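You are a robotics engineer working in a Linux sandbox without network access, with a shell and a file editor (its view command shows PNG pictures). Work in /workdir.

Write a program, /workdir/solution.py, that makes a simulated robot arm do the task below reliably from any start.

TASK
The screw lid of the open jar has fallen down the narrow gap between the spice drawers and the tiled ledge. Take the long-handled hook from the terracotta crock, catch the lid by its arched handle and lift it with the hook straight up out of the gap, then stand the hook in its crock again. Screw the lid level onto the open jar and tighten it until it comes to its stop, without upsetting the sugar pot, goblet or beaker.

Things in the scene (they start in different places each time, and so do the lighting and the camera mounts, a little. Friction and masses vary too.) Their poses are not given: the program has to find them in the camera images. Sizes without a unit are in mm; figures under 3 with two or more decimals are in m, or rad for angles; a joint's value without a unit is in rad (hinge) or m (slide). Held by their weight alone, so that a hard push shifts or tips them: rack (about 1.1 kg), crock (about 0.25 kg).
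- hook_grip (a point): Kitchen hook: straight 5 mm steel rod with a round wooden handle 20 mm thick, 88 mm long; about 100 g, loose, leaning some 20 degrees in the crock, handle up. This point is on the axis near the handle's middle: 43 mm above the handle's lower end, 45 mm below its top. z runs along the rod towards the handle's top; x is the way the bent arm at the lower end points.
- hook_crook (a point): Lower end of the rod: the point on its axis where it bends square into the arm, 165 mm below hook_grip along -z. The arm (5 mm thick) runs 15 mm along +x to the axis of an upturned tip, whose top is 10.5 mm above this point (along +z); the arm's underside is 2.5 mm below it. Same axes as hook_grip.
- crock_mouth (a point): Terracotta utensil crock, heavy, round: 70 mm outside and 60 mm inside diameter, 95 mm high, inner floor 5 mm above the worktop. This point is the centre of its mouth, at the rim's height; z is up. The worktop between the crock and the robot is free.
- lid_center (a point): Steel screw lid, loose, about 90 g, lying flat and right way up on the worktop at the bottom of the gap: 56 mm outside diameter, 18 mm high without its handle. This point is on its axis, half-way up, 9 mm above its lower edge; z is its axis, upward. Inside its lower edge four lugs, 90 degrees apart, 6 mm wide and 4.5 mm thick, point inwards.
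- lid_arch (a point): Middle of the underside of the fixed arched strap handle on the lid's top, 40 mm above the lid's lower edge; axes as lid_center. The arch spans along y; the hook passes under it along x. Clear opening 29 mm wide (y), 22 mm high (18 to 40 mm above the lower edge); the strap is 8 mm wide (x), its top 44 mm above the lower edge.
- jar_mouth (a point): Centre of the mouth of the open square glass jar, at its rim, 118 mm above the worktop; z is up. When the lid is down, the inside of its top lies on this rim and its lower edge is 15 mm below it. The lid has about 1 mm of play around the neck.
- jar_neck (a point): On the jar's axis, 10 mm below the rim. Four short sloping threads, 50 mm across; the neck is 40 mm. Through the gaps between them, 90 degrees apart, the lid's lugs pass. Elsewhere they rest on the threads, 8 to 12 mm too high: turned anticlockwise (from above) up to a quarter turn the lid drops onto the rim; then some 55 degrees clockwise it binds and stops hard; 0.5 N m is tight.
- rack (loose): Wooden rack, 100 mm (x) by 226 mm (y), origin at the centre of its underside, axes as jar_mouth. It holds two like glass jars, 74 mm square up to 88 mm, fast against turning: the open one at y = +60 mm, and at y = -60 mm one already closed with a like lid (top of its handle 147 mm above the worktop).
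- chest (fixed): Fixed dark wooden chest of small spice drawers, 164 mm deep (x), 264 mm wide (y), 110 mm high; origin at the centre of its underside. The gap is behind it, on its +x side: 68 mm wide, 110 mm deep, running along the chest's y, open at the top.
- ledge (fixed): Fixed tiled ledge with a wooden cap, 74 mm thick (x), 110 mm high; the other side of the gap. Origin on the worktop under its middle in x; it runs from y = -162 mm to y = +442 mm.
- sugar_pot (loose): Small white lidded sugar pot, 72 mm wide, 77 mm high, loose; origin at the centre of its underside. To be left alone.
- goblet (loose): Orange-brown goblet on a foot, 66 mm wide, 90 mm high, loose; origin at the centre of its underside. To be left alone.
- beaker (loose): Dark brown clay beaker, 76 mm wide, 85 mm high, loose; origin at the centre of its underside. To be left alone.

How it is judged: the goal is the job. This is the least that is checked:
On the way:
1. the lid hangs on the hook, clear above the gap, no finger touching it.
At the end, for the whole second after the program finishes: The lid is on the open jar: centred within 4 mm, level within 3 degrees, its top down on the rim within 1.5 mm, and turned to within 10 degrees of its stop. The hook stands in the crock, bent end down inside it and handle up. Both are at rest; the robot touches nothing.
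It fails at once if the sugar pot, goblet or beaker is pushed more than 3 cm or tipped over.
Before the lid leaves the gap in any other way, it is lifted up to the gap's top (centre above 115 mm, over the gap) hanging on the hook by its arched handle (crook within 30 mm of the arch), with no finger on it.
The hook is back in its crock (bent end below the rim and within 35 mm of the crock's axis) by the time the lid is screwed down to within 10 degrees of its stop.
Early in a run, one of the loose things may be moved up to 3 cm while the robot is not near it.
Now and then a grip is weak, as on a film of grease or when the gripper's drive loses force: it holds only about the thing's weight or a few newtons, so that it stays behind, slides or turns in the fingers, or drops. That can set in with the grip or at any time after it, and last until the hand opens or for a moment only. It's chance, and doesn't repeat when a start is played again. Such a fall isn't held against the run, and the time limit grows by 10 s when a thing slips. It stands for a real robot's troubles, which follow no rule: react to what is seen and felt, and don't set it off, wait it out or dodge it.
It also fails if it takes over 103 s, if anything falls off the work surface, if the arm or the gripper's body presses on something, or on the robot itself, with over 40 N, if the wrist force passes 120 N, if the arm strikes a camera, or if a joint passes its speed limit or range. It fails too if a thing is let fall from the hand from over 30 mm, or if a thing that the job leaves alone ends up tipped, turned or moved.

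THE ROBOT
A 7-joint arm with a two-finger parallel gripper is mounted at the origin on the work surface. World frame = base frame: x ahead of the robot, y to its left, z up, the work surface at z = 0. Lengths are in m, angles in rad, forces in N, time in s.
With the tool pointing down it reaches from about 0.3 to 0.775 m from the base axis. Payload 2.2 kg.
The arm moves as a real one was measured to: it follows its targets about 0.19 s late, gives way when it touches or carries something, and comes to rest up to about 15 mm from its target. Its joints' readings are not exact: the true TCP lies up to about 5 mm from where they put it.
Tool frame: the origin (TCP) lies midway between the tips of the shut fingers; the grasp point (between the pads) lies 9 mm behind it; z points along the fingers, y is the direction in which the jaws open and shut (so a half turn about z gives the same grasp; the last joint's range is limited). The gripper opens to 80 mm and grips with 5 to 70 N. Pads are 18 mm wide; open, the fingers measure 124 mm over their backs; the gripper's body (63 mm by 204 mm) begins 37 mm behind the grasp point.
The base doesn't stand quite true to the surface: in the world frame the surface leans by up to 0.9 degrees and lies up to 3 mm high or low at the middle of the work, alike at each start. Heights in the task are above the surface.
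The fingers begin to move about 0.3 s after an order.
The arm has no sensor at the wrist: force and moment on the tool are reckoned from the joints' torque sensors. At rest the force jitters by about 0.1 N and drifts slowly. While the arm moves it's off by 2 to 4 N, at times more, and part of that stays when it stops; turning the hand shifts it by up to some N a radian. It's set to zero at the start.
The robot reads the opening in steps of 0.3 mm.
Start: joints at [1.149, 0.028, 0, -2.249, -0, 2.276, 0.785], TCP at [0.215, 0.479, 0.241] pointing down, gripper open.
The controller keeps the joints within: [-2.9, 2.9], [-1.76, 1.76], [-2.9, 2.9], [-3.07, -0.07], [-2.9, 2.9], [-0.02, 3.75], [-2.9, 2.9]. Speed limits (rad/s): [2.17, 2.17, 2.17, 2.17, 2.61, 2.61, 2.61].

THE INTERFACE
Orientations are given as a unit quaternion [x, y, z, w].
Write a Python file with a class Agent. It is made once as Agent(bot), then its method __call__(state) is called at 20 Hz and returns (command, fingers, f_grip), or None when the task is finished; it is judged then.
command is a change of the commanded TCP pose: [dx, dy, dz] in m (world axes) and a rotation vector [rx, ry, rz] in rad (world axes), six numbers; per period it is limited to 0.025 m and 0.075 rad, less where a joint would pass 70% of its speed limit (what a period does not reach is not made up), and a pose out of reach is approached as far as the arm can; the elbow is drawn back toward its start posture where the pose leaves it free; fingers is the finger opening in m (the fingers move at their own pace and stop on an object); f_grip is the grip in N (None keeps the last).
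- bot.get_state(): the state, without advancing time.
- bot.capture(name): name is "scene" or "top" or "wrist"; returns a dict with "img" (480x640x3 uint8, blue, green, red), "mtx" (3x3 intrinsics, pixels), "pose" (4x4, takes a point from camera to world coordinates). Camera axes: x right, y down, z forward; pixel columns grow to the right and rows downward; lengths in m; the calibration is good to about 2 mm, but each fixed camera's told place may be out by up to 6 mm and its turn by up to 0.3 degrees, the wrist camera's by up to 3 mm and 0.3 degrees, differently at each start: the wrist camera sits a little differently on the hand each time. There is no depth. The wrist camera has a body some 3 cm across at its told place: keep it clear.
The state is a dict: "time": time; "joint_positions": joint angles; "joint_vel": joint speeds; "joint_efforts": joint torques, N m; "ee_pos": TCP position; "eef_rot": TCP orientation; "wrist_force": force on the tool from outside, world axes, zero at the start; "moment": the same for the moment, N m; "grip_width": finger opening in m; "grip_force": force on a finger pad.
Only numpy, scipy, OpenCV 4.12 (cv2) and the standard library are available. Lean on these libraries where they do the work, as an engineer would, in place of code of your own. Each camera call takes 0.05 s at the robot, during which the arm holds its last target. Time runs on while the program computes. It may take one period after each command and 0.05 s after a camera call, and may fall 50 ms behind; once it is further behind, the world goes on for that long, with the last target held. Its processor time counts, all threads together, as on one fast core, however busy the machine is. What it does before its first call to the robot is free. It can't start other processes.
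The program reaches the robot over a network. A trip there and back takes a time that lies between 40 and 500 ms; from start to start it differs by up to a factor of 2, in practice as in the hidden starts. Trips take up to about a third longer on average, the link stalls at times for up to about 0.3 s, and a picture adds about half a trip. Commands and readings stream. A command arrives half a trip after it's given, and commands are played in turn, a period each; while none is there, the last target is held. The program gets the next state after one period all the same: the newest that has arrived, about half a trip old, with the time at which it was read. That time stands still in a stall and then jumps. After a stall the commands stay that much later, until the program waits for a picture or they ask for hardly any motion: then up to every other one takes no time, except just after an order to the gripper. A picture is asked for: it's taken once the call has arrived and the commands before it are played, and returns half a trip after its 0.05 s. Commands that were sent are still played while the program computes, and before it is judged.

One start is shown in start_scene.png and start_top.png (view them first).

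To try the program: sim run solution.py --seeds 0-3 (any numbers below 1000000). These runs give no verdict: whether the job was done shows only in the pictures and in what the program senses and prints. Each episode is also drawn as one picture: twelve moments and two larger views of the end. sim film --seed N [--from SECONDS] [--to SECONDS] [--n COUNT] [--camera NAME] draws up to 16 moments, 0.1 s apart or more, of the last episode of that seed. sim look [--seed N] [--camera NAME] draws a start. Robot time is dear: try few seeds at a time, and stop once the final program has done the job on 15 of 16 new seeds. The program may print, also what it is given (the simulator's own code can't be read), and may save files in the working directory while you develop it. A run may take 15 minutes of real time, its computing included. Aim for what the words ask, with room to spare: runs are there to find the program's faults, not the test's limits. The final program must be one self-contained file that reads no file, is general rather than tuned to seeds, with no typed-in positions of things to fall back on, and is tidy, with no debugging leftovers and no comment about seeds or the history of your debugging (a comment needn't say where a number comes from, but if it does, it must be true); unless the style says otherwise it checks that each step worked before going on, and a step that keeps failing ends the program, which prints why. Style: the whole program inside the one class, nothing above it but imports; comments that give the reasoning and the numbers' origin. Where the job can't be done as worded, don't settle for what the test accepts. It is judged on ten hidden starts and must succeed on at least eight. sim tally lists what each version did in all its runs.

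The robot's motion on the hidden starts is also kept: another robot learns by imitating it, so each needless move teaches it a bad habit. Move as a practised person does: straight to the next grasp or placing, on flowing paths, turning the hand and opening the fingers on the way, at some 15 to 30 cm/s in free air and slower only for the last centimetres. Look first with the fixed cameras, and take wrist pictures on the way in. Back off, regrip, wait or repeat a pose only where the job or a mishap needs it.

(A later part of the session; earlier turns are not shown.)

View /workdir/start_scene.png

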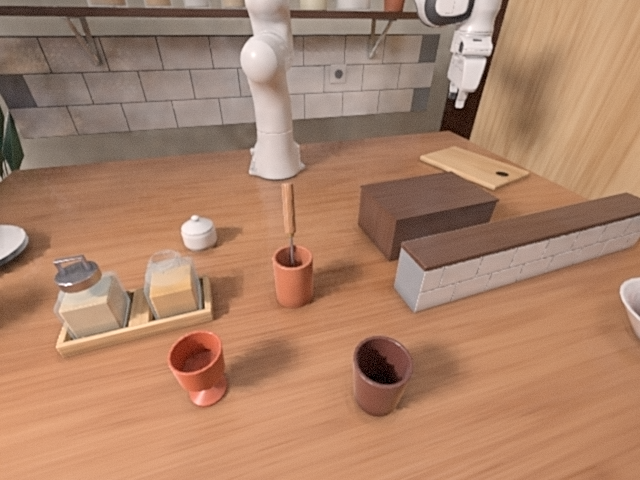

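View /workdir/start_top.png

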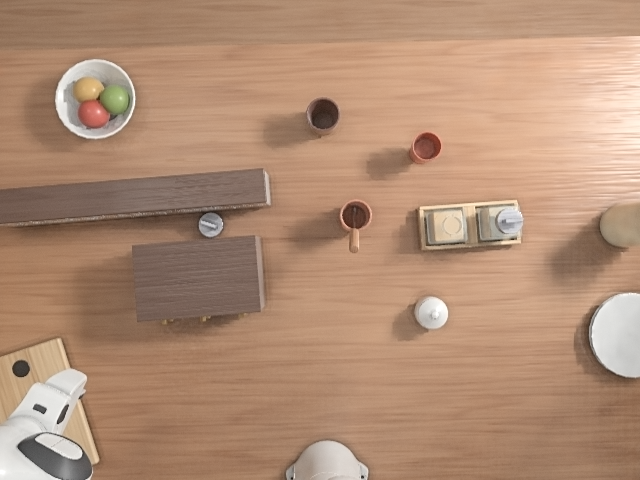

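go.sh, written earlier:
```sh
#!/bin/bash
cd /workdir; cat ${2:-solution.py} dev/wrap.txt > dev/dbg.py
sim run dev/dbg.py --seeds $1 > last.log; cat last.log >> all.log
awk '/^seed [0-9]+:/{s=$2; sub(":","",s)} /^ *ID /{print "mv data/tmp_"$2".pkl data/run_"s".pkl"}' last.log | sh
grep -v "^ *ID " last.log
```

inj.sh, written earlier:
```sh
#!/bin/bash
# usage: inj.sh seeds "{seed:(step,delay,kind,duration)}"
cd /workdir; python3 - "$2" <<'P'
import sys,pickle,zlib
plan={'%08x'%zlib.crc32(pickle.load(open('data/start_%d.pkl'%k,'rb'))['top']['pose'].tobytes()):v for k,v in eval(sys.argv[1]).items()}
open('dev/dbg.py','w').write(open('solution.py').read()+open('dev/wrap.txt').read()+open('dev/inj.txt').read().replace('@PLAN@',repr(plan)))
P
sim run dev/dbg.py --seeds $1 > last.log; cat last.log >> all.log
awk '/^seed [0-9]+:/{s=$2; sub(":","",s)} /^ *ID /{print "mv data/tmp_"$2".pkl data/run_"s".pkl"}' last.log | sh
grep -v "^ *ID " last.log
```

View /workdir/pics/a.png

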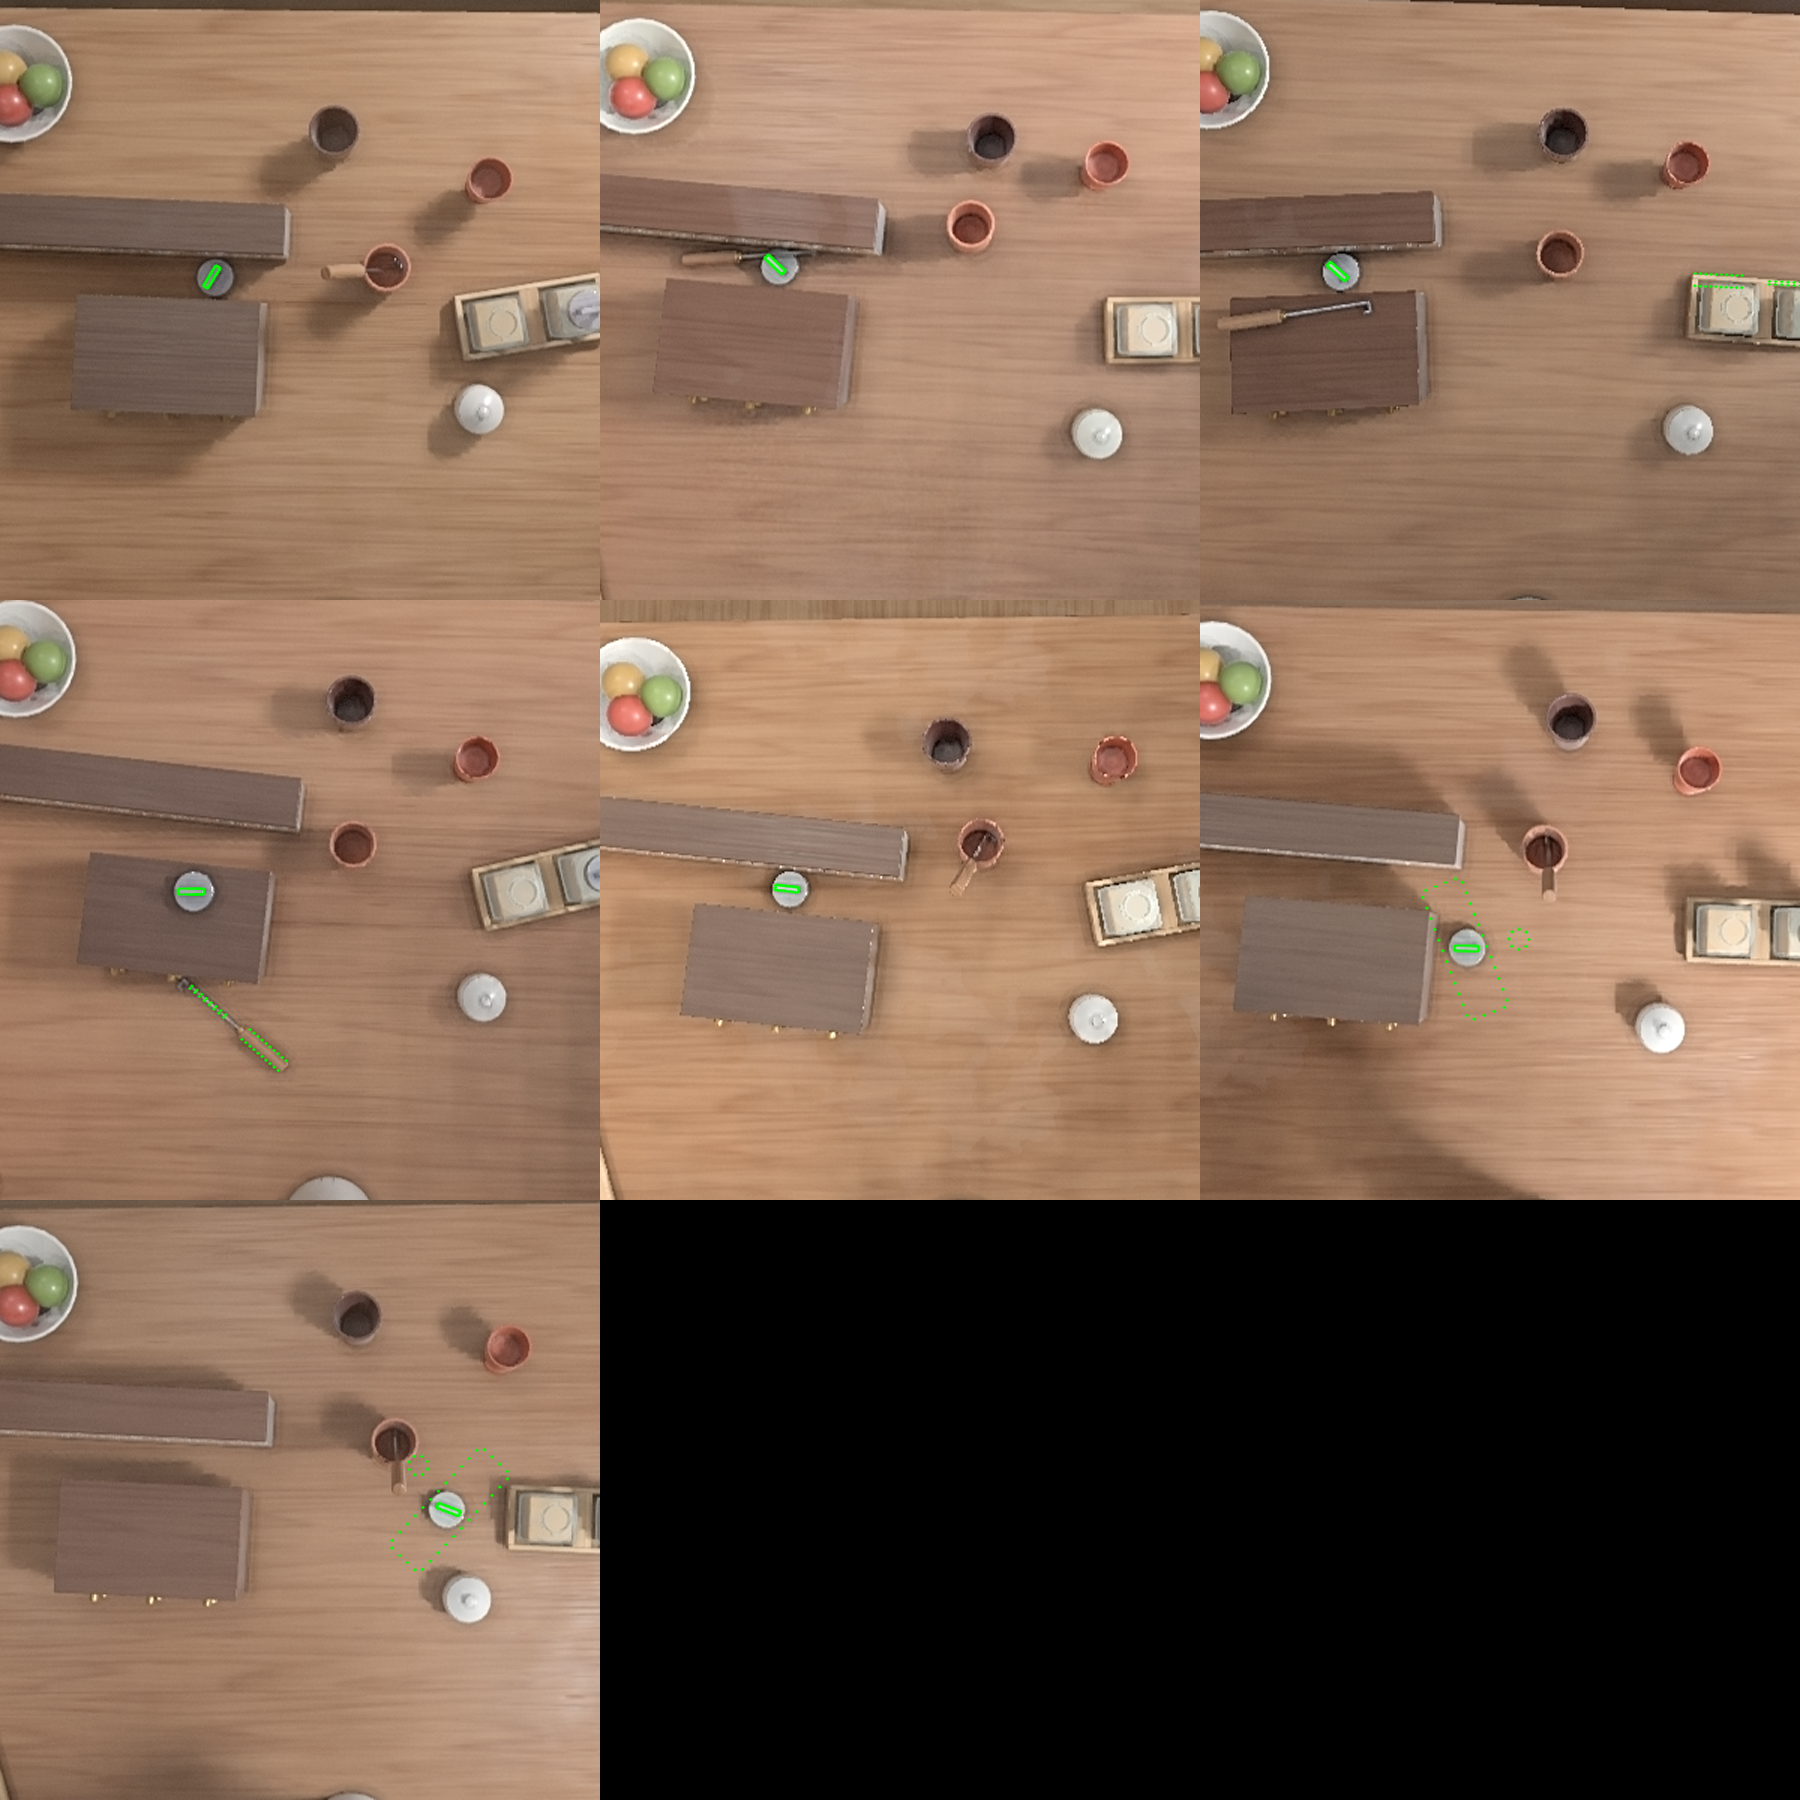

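```bash
cd /workdir && cat -n solution.py | sed -n 1,450p
```

```bash
cd /workdir && cat -n solution.py | sed -n 451,720p
```

```bash
cd /workdir && cat -n solution.py | sed -n 721,1100p; cat go.sh inj.sh dev/wrap.txt; cat dev/t6.py; sim tally
```

```text
     1	from collections import Counter, deque
     2	
     3	import cv2
     4	import numpy as np
     5	from scipy.optimize import differential_evolution
     6	from scipy.spatial.transform import Rotation as Rot
     7	
     8	
     9	class Agent:
    10	    """Fishes the lid out with the hook, stands the hook back and screws the lid on.
    11	
    12	    The top camera finds things to about a centimetre. A wrist picture on the way in then shows the target
    13	    and what the hand holds together, so that the camera's mounting error cancels; heights that matter are
    14	    felt. The job is a chain of steps, each a generator that yields once a period, checks its own result
    15	    and returns the step to take next.
    16	
    17	    Poses are 4x4 matrices, in m and rad. The hook's frame is hook_crook; the lid's has the task's axes and
    18	    lies in its lower edge. Sizes of things are the task's unless a comment says otherwise.
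    19	    """
    20	
    21	    class GiveUp(Exception):
    22	        """The job cannot go on."""
    23	
    24	    class Dropped(Exception):
    25	        """The fingers have closed on what should have been between them."""
    26	
    27	    DT = 0.05
    28	    FAST, NEAR, SLOW = 0.28, 0.13, 0.04  # m/s: in free air, close to things, for the last centimetres
    29	    GRIP = 70.0  # nothing here is fragile, and the hook is a long lever on the pads
    30	    TRIES = 5
    31	    REACH = [0.5, 0.0], (0.28, 0.6)  # middle and half size of the area searched: where the arm can work
    32	    WALL_TOP, RIM, SKIRT = 0.110, 0.118, 0.015  # SKIRT: how far the closed lid reaches below the rim
    33	    ABOVE_ALL = 0.235  # 3 cm over the tallest thing, the hook in its crock
    34	    UNDER_ARCH = 0.025  # crook above the lid's lower edge: the 13 mm hook then is midway in the 22 mm opening
    35	    # In trials the lid stopped with its arch along the rack, like the closed one, and passed the threads
    36	    # between 46 and 59 degrees anticlockwise of that.
    37	    ENTRY = np.radians(53)
    38	
    39	    # The Franka arm's Denavit-Hartenberg table (a, d, quarter turns), which reproduces the reported TCP.
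    40	    DH = (0, .333, 0), (0, 0, -1), (0, .316, 1), (.0825, 0, 1), (-.0825, .384, -1), (0, 0, 1), (.088, 0, 1)
    41	    # Stiffness (joint springs plus one at the tool) and dry friction (N m), fitted to a logged move.
    42	    K_JOINT = np.diag([35, 30, 38, 25, 30, 22, 9.5])
    43	    K_TOOL = np.diag([440, 440, 440, 20, 20, 20])
    44	    FRICTION = np.array([.45, 1.2, .3, .6, .75, .7, .33])
    45	
    46	    def __init__(self, bot):
    47	        cv2.setNumThreads(1)
    48	        self.bot, self.job, self.fingers = bot, None, 0.08
    49	        self.held, self.width, self.limp = None, 0.0, 0  # pose in the tool frame, its width, periods of weak grip
    50	        self.trips, self.late, self.pace = [], 0.0, 0.0
    51	        self.trim, self.push, self.stiff = np.zeros(6), np.zeros(7), np.ones(6)
    52	        self.jar, self.in_gap, self.standoff = None, True, 0.005
    53	
    54	    def __call__(self, state):
    55	        self.stalled = self.job is not None and state["time"] <= self.state["time"]
    56	        self.sense(state)
    57	        self.limp = self.limp + 1 if self.held is not None and self.weak() else 0
    58	        if self.job is None:
    59	            self.sent = self.home = self.tool
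    60	            self.aim(self.tool)
    61	            self.job = self.run()
    62	        if self.stalled:
    63	            # Commands now queue up and play late. Fine moves wait rather than go on blind.
    64	            self.late = min(self.late + self.DT, 0.3)
    65	            if self.pace < 0.05:
    66	                return np.zeros(6), self.fingers, self.GRIP
    67	        try:
    68	            next(self.job)
    69	        except StopIteration:
    70	            return None
    71	        except self.GiveUp as why:
    72	            print("Giving up:", why)
    73	            return None
    74	        return self.servo(), self.fingers, self.GRIP
    75	
    76	    def sense(self, state):
    77	        self.state = state
    78	        self.tool = self.frame(state["ee_pos"], Rot.from_quat(state["eef_rot"]))
    79	
    80	    # ---------------------------------------------------------------- the job
    81	
    82	    def run(self):
    83	        # Taken at rest, this gives the camera's told place on the hand, and so the hand's pose in any picture.
    84	        self.mount = np.linalg.solve(self.tool, self.bot.capture("wrist")["pose"])
    85	        self.first = top = self.look("top")
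    86	        self.gap, spot = self.find_gap(top)
    87	        self.lid = self.fit_lid(top, spot, .006)
    88	        self.stand = self.find_hook(top, self.find_crocks(top, *self.REACH, count=3))
    89	        if self.lid is None or self.stand is None:
    90	            raise self.GiveUp("the lid or the hook is not seen")
    91	        # The lid waits on the chest while the hook goes back: that is close by, flat, and clear of everything.
    92	        self.shelf = (self.gap @ [-.11, -.055, self.WALL_TOP, 1])[:3]
    93	        step, tries = self.take_hook(), Counter()
    94	        while step:
    95	            tries[step.__name__] += 1
    96	            if tries[step.__name__] > self.TRIES:
    97	                raise self.GiveUp(f"{step.__name__} keeps failing")
    98	            try:
    99	                step = yield from step
   100	            except self.Dropped:
   101	                step = self.after_drop()
   102	
   103	    def take_hook(self):
   104	        # Along the handle, the pads 30 mm below its top (7 mm to spare for the palm). The bent arm points away
   105	        # from the lean, so it ends up on the camera's side.
   106	        grip = lambda back: self.leaning(self.stand[None])[0] @ self.down([0, 0, .171 + back], 0)
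   107	        self.fingers = 0.045
   108	        yield from self.move((grip(.075), self.FAST))
   109	        view = self.look("wrist")
   110	        stand = self.find_hook(view, self.find_crocks(view, self.stand, .045))
   111	        if stand is None:
   112	            return self.take_stock()
   113	        self.stand = stand
   114	        shift = self.twist(grip(.075), self.ref)
   115	        if np.linalg.norm(shift[:3]) > .045 or np.linalg.norm(shift[3:]) > .6:
   116	            return self.take_hook()  # too far off to go in from here
   117	        yield from self.move((grip(.052), self.NEAR), (grip(0), .09))
   118	        if not (yield from self.grasp(self.leaning(stand[None])[0], .019)):
   119	            yield from self.release(.045)
   120	            return self.take_hook()
   121	        # Drawing it along its axis first takes the tip off the crock's wall.
   122	        hook = self.ref @ self.held
   123	        return self.catch_lid((hook @ self.frame([0, 0, .03]), self.NEAR),
   124	                              (self.hook_at([*stand[:2], .14], self.yaw_of(hook)), .22))
   125	
   126	    def catch_lid(self, *legs):
   127	        if (yield from self.move(*legs, (self.up(self.hook_start(), .115), self.FAST), until=self.failing)):
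   128	            return self.return_hook()
   129	        yield from self.wait(0.1)
   130	        view = self.look("wrist")
   131	        if self.track_hook(view) or self.weak():
   132	            return self.return_hook()  # a fresh grip is only to be had in the crock
   133	        lid = self.fit_lid(view, self.lid[:3, 3], .045)
   134	        if lid is None:
   135	            self.in_gap = False
   136	            return self.return_hook()
   137	        # The lid has little room across the gap, so what it is off in that direction the gap is off too.
   138	        self.gap = self.fit_gap(view, self.gap @ self.frame([self.gap[:3, 0] @ (lid - self.lid)[:3, 3], 0, 0]))
   139	        self.lid = lid
   140	        start = self.hook_start()
   141	        if np.linalg.norm(self.twist(start, self.ref @ self.held)[3:]) > .6:
   142	            return self.catch_lid()  # the camera's mounting error cancels only if the hand hardly turns
   143	        rise = yield from self.touch_lid(start, (self.centred(self.up(start, .09)), self.NEAR),
   144	                                         (self.up(start, .04), self.NEAR))
   145	        if rise is None or abs(rise) > .012 or self.weak():
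   146	            if rise and rise > .02:
   147	                self.standoff += .004  # the arm has come down on the strap
   148	            out = (self.up(start, .05), self.NEAR), (self.centred(self.up(start, .125)), .2)
   149	            return self.return_hook(*out) if self.weak() else self.catch_lid(*out)
   150	        # The rod meets the strap at x = -6.5 mm. Shoving the lid 3.5 mm further makes sure the tip is through.
   151	        under = self.level(lid[:3, 3], self.yaw_of(start)) @ self.frame([-.003, 0, self.UNDER_ARCH + rise])
   152	        yield from self.move((under, self.SLOW))
   153	        yield from self.settle(.002, .5)
   154	        yield from self.move((self.up(under, .018), .05), (self.centred(self.up(under, .04)), .09),
   155	                             (self.centred(self.up(under, .155)), .16))
   156	        return self.lay_lid() if self.lid_hangs(self.look("wrist")) else self.catch_lid()
   157	
   158	    def hook_start(self):
   159	        """The hook beside the arch, on the side that has room to the wall and needs less turning of the hand."""
   160	        options = []
   161	        for yaw in self.yaw_of(self.lid) + np.array([0, np.pi]):
   162	            # Half the strap is 4 mm, and the arm reaches 17.5 mm.
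   163	            start = self.level(self.lid[:3, 3], yaw) @ self.frame([-.0215 - self.standoff, 0, self.UNDER_ARCH])
   164	            across = np.linalg.solve(self.gap, start)[0, 3]
   165	            cramped = max(0, abs(across) - .0265)  # less than 5 mm between rod and wall
   166	            hand = self.coords(start @ np.linalg.inv(self.held))
   167	            at_limit = abs(hand[5] - self.mid_yaw(hand)) > 2.6
   168	            cost = abs(hand[5] - self.coords(self.ref)[5]) + 600 * cramped + 100 * at_limit
   169	            options.append((cost, self.shifted(start, -self.gap[:3, 0] * np.sign(across) * cramped / 2)))
   170	        return min(options, key=lambda option: option[0])[1]
   171	
   172	    def touch_lid(self, hook, *legs):
   173	        """Lowers the arm onto the lid's top and lifts it the 4.5 mm to UNDER_ARCH. Returns how much higher
   174	        than the given pose that is, or None if nothing was felt."""
   175	        touched = yield from self.feel(*legs, (self.up(hook, .008), .08), (self.up(hook, -.025), .03))
   176	        rise = (self.tool @ self.held)[2, 3] + .0045 - hook[2, 3]
   177	        self.aim(self.up(hook, rise) @ np.linalg.inv(self.held))
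   178	        self.stiff[2] = 1
   179	        yield from self.wait(0.25)
   180	        yield from self.settle(.0015, .6)
   181	        return rise if touched else None
   182	
   183	    def lay_lid(self):
   184	        # On the way the hand begins turning back to straight ahead, as it will be at the crock.
   185	        yaw = self.yaw_of(self.ref @ self.held) - np.clip(self.coords(self.ref)[5], -.8, .8)
   186	        rest = self.hook_at(self.shelf + [0, 0, self.UNDER_ARCH], yaw)
   187	        rise = yield from self.touch_lid(rest, (self.up(rest, .04), .2))
   188	        # A hook that has slid down in the fingers makes the chest seem higher, so only "lower" is believed.
   189	        self.lid, self.in_gap = self.level(self.shelf + [0, 0, np.clip(rise or 0, -.003, 0)], yaw), False
   190	        # The tip is out after 18 mm; the rest is for rounding the corner upwards.
   191	        free = self.ref @ self.held @ self.frame([-.033, 0, 0])
   192	        return self.return_hook((free, .07), (free @ self.frame([-.005, 0, .04]), self.NEAR))
   193	
   194	    def return_hook(self, *legs):
   195	        yaw = np.arctan2(self.stand[1], self.stand[0])
   196	        # High enough for a lid that has not come off to clear the ledge.
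   197	        yield from self.move(*legs, (self.hook_at([*self.stand[:2], .17], yaw), self.FAST))
   198	        view = self.look("wrist")
   199	        if self.lid_hangs(view):
   200	            return self.lay_lid()
   201	        self.track_hook(view)
   202	        crocks = self.find_crocks(view, self.stand, .04)
   203	        if not crocks:
   204	            return self.return_hook()
   205	        # Leaning on the rim towards the robot, much as it was found, it has nowhere to fall.
   206	        self.stand = np.r_[self.unless_moved(crocks[0], .01), yaw + np.pi, .41, 0]
   207	        yield from self.stand_hook((self.hook_at([*self.stand[:2], .085], yaw), .18))
   208	        return self.take_hook() if self.in_gap else self.take_lid((self.ref @ self.frame([0, 0, -.065]), .18))
   209	
   210	    def stand_hook(self, *legs):
   211	        stand = self.leaning(self.stand[None])[0]
   212	        yield from self.feel(*legs, (stand @ self.frame([0, 0, .02]), .16), (self.up(stand, -.001), .06))
   213	        if (self.tool @ self.held)[2, 3] > .035:
   214	            raise self.GiveUp("the hook does not go down into the crock")
   215	        yield from self.release(.045)
   216	
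   217	    def unless_moved(self, crock, error):
   218	        """The crock's place as seen from close by, unless a look with this error shows it elsewhere."""
   219	        return self.stand[:3] if np.linalg.norm(crock - self.stand[:3]) < error else crock
   220	
   221	    def take_lid(self, *legs, yaw=None):
   222	        spot = self.lid[:3, 3]
   223	        yaw = self.quarter_turned(self.yaw_of(self.lid), spot) if yaw is None else yaw
   224	        above = self.down(spot + [0, 0, .075], yaw)
   225	        self.fingers = 0.08
   226	        yield from self.move(*legs, *self.across(legs[-1][0] if legs else self.ref, above), (above, self.FAST))
   227	        if self.jar is None:
   228	            # The arm is now off the crock and the rack, and whatever was going to be moved has been. The crock,
   229	            # known from the wrist camera as well, shows the top camera's error.
   230	            top = self.look("top")
   231	            seen = self.find_hook(top, self.find_crocks(top, self.stand, .03))
   232	            if seen is None:
   233	                return self.take_stock()
   234	            self.jar = self.shifted(self.find_jar(top), np.clip(self.stand - seen, -.012, .012)[:3])
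   235	        else:
   236	            yield from self.wait(0.2)
   237	        lid = self.fit_lid(self.look("wrist"), spot, .045, .008 if self.on_jar(spot) else 0)
   238	        if lid is None:
   239	            return self.take_stock()
   240	        self.lid = lid
   241	        # By its wall, tips 5 mm above its edge: the palm clears its arch, and later the other jar's, by 7 mm.
   242	        # The wall shows 16 facets; gripped between two, the lid would turn.
   243	        grip = self.down(lid[:3, 3] + [0, 0, .005], yaw + self.wrap(self.yaw_of(lid) - yaw, np.pi / 8))
   244	        if (yield from self.move((self.up(grip, .04), self.NEAR), (self.up(grip, .012), .09), (grip, .05),
   245	                                 until=self.contact())):
   246	            return self.take_lid((self.up(grip, .07), self.NEAR), yaw=yaw)
   247	        yield from self.wait(0.1)
   248	        if not (yield from self.grasp(lid, .0555)):
   249	            yield from self.release(.08)
   250	            return self.take_lid(yaw=yaw)
   251	        return self.tighten() if self.seated(lid) else self.seat_lid()
   252	
   253	    def quarter_turned(self, yaw, spot):
   254	        """Of the four like yaws, one that at the jar leaves the last joint 80 degrees to turn clockwise."""
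   255	        middle = min(np.arctan2(spot[1], spot[0]) + .15, 0)
   256	        return middle + self.wrap(yaw - middle, np.pi / 2)
   257	
   258	    def on_jar(self, pos):
   259	        return self.jar is not None and np.linalg.norm(pos[:2] - self.jar[:2, 3]) < .03
   260	
   261	    def seated(self, lid):
   262	        """Down on the rim; on the threads it is at least 8 mm higher."""
   263	        return self.on_jar(lid[:3, 3]) and lid[2, 3] < self.jar[2, 3] - self.SKIRT + .005
   264	
   265	    def left_to_turn(self, lid):
   266	        """Clockwise angle to the stop, between -25 and 65 degrees."""
   267	        return .35 + self.wrap(self.yaw_of(lid) - self.yaw_of(self.jar) - .35, np.pi / 2)
   268	
   269	    def seat_lid(self):
   270	        lid = self.ref @ self.held
   271	        in_hand = self.yaw_of(lid) - self.yaw_of(self.ref)
   272	        yaw = self.quarter_turned(self.yaw_of(self.jar) + self.ENTRY - in_hand, self.jar[:3, 3])
   273	        # The picture is taken as low as leaves the whole rim in sight past the lid, since the hand's tilt is
   274	        # only known to about a degree. If the hand's shadow spoils it, there is another from further back.
   275	        near, far = (self.level(self.jar[:3, 3] + [-back * np.cos(yaw), -back * np.sin(yaw), z], yaw + in_hand)
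   276	                     for back, z in ((.045, .028), (.06, .06)))
   277	        way = [(self.up(lid, .03), .15), *self.across(lid, near), (self.up(near, .03), .22), (near, .12)]
   278	        for legs in way, [(far, self.NEAR)]:
   279	            yield from self.move(*legs)
   280	            yield from self.wait(0.2)
   281	            view = self.look("wrist")
   282	            mouth, held = self.fit_mouth(view), self.fit_held_lid(view)
   283	            if mouth is not None and held is not None:
   284	                break
   285	        else:
   286	            return self.put_lid_down()
   287	        self.held, self.jar[:3, 3] = held, mouth
   288	        seat = self.level(mouth - [0, 0, self.SKIRT], yaw + in_hand)
   289	        off = lambda: self.twist(self.tool @ self.held, seat)
   290	        # With 1 mm of play, the lugs go past the rim only once the servo has closed in.
   291	        yield from self.move((self.up(seat, .026), .09), (self.up(seat, .0175), .012))
   292	        yield from self.wait(1.5, lambda: np.linalg.norm(off()[:2]) < .0006)
   293	        yield from self.feel((self.up(seat, -.012), .025))
   294	        if off()[2] > .013:  # a lug is on the rim: still pressing, circle outwards until it slips off
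   295	            centre = self.ref
   296	            for k in range(130):
   297	                r, a = .001 + .003 * k / 130, k * 2 * np.pi / 30
   298	                self.ref = self.shifted(centre, [r * np.cos(a), r * np.sin(a), 0])
   299	                if (yield from self.wait(self.DT, lambda: off()[2] < .012)):
   300	                    self.aim(self.shifted(self.tool, [0, 0, -.003]))
   301	                    yield from self.feel((self.up(self.ref @ self.held, -.022), .025))
   302	                    break
   303	        if .005 < off()[2] <= .013:  # on the threads: anticlockwise until it drops
   304	            self.stiff[:] = 0
   305	            if (yield from self.move((self.ref @ self.held @ self.level([0, 0, -.004], 1.7), .05), turn=.45,
   306	                                     until=lambda: off()[2] < .006)):
   307	                yield from self.feel((self.up(self.ref @ self.held, -.02), .025))
   308	        if off()[2] > .005:
   309	            self.stiff[:] = 1
   310	            return self.seat_lid()
   311	        return self.tighten()
   312	
   313	    def tighten(self):
   314	        self.stiff[:] = 0  # the neck guides the lid from here; the servo would only push the rack
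   315	        if not self.weak():
   316	            lid = self.ref @ self.held
   317	            left = np.degrees(self.left_to_turn(lid))
   318	            # Aiming 20 mm too low presses with about 10 N. Even so the rack began to slide at about 0.35 N m
   319	            # in trials, so the stop is known by the step in the moment, some 0.2 N m, and not by its size.
   320	            press = (self.tool @ self.held)[2, 3] - .02 - lid[2, 3]
   321	            turned = lambda to: (self.up(lid @ self.level([0, 0, 0], np.radians(to - left)), press), .06)
   322	            rise = self.rise_of(lambda: self.state["moment"][2])
   323	            stop = lambda: rise() > (.14 if self.left_to_turn(self.tool @ self.held) < np.radians(5) else .4)
   324	            slow_from = min(7, left)
   325	            if not (yield from self.move(turned(max(slow_from, left - 20)), turned(slow_from), turn=.8, until=stop)):
   326	                yield from self.move(turned(-6), turn=.12, until=stop)
   327	        self.aim(self.up(self.tool, .001))  # unload, or the hand would spring down as it opens
   328	        yield from self.release(.08)
   329	        yield from self.move((self.up(self.ref, .07), .16))
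   330	        # The lid may have slipped in the fingers: only the picture tells where it has got to.
   331	        lid = self.fit_lid(self.look("wrist"), self.jar[:3, 3] - [0, 0, .011], .015, .012)
   332	        if lid is None:
   333	            return self.take_stock()
   334	        self.lid = lid
   335	        return None if self.seated(lid) and self.left_to_turn(lid) < np.radians(4) else self.take_lid()
   336	
   337	    # ---------------------------------------------------------------- after a mishap
   338	
   339	    def after_drop(self):
   340	        last, self.held, hook = self.tool @ self.held, None, self.width < .03
   341	        self.stiff[:] = 1
   342	        empty = yield from self.wait(0.8, lambda: self.state["grip_width"] < .003)
   343	        if not hook and not empty:  # the fingers have caught the lid by its arch
   344	            self.held, self.width = self.down([0, 0, .04], 0), self.state["grip_width"]
   345	            return self.put_lid_down()
   346	        # What falls above its own place is most likely there again, which the step's own picture will show.
   347	        if np.linalg.norm(last[:2, 3] - (self.stand if hook else self.lid[:, 3])[:2]) > .03:
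   348	            return self.take_stock()
   349	        return self.take_hook() if hook and self.in_gap else self.take_lid()
   350	
   351	    def put_lid_down(self):
   352	        lid = self.ref @ self.held
   353	        self.lid, self.jar = self.level(self.shelf, self.yaw_of(lid)), None
   354	        yield from self.feel((self.up(lid, .03), self.NEAR), *self.across(lid, self.lid),
   355	                             (self.up(self.lid, .03), .2), (self.up(self.lid, -.04), self.SLOW))
   356	        self.aim(self.tool)
   357	        yield from self.release(.08)
   358	        return self.take_lid()
   359	
   360	    def take_stock(self):
   361	        """Gets out of the top camera's way and finds everything afresh."""
   362	        park = self.up(self.home, .06)
   363	        yield from self.move((self.up(self.ref, max(0, park[2, 3] - self.ref[2, 3])), .2), (park, self.FAST))
   364	        top = self.look("top")
   365	        crocks = self.find_crocks(top, self.stand, .05)
   366	        if not crocks:
   367	            raise self.GiveUp("the crock has been upset")
   368	        stand = self.find_hook(top, crocks)
   369	        if stand is None:
   370	            self.stand[:3] = self.unless_moved(crocks[0], .015)
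   371	        else:
   372	            self.stand = stand
   373	        self.jar = self.find_jar(top)
   374	        self.lid = self.find_lid(top)
   375	        self.in_gap = self.is_in_gap(self.lid[:3, 3])
   376	        if stand is None or self.in_gap:
   377	            self.jar = None  # so that the hook is seen to be back before the lid is taken
   378	            return self.pick_up_hook(self.find_lying_hook(top)) if stand is None else self.take_hook()
   379	        return self.take_lid(yaw=self.freest_yaw(top) if self.lid[2, 3] < .05 else None)
   380	
   381	    def pick_up_hook(self, x):
   382	        # Tilted 45 degrees, the hand clears the surface here and can still reach over the crock afterwards.
   383	        grip = lambda: (self.lying(x[None])[0] @ self.frame([.003, 0, .188], Rot.from_euler("y", np.pi / 4))
   384	                        @ self.down([0, 0, -.009], 0))
   385	        if abs(self.coords(grip())[5] - self.mid_yaw(self.coords(grip()))) > 2.6:
   386	            raise self.GiveUp("the fallen hook lies the wrong way for the wrist")
   387	        self.fingers = 0.045
   388	        watch = self.up(grip(), .09)
   389	        yield from self.move((self.up(watch, max(0, self.ABOVE_ALL - watch[2, 3])), self.FAST), (watch, .2))
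   390	        yield from self.wait(0.3)
   391	        x, score = self.fit_lying_hook(self.look("wrist"), x, .02)
   392	        if score < .35:
   393	            raise self.GiveUp("the fallen hook does not lie flat")
   394	        if (yield from self.move((self.up(grip(), .04), self.NEAR), (grip(), .05), until=self.contact())):
   395	            raise self.GiveUp("there is no room for the hand at the fallen hook")
   396	        yield from self.wait(0.3)
   397	        if not (yield from self.grasp(self.lying(x[None])[0], .019)):
   398	            yield from self.release(.045)
   399	            return self.take_stock()
   400	        # Its arm now points to one side, so the crook stays near the crock's axis: 20 degrees of lean.
   401	        self.stand[3:] = np.arctan2(self.stand[1], self.stand[0]) + np.pi, .35, 0
   402	        over = self.frame([*self.stand[:2], .17], Rot.from_matrix(self.leaning(self.stand[None])[0, :3, :3]))
   403	        hook = self.ref @ self.held
   404	        yield from self.move((self.up(hook, .3 - hook[2, 3]), .2), (over, .2))
   405	        yield from self.stand_hook((self.up(over, -.085), self.NEAR))
   406	        back = self.up(self.ref @ self.frame([0, 0, -.05]), .03), self.NEAR
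   407	        if not self.in_gap:
   408	            return self.take_lid(back)
   409	        yield from self.move(back)
   410	        return self.take_hook()
   411	
   412	    # ---------------------------------------------------------------- moving and gripping
   413	
   414	    def move(self, *legs, until=None, turn=1.2):
   415	        """Runs through (pose, speed) legs without stopping; True if `until` cut it short. The poses are those
   416	        of the thing held, else of the tool. `turn` (rad/s) stays below the controller's 1.5."""
   417	        points, times = [self.coords(self.ref)], [0.0]
   418	        for pose, speed in legs:
   419	            points.append(self.coords(pose if self.held is None else pose @ np.linalg.inv(self.held)))
   420	            d = points[-1] - points[-2]
   421	            times.append(times[-1] + max(np.linalg.norm(d[:3]) / speed, np.linalg.norm(d[3:5]) / 0.6,
   422	                                         np.linalg.norm(d[3:]) / turn, 1e-3))
   423	        # Averaging over up to half a second rounds the corners and eases the start and the stop.
   424	        n = int(np.clip(max(speed for _, speed in legs) / 0.025, 3, 10))
   425	        window = np.hanning(n + 2)[1:-1]
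   426	        clock = np.arange(2 - n, times[-1] / self.DT + n) * self.DT
   427	        path = [np.convolve(np.interp(clock, times, c), window / window.sum(), "valid") for c in np.transpose(points)]
   428	        for p in np.transpose(path):
   429	            self.ref = self.shifted(self.down(p[:3], p[5]), [0, 0, 0, p[3], p[4]])
   430	            if (yield from self.wait(self.DT, until)):
   431	                return True
   432	        return False
   433	
   434	    def across(self, start, goal):
   435	        """Legs of an arc over everything: upright at an end that is down among the things, else slanting."""
   436	        d = self.twist(goal, start)
   437	        if np.linalg.norm(d[:2]) < .07:
   438	            return []
   439	        shares = (.22 if start[2, 3] > .1 else 0), (.8 if goal[2, 3] > .1 else 1)
   440	        return [(self.up(self.shifted(start, k * d), self.ABOVE_ALL - start[2, 3] - k * d[2]), self.FAST)
   441	                for k in shares]
   442	
   443	    def wait(self, seconds, until=None):
   444	        for _ in range(round(seconds / self.DT)):
   445	            yield
   446	            if self.held is not None and self.state["grip_width"] < self.width - 0.008:
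   447	                raise self.Dropped()
   448	            if until and until():
   449	                return True
   450	        return False
```

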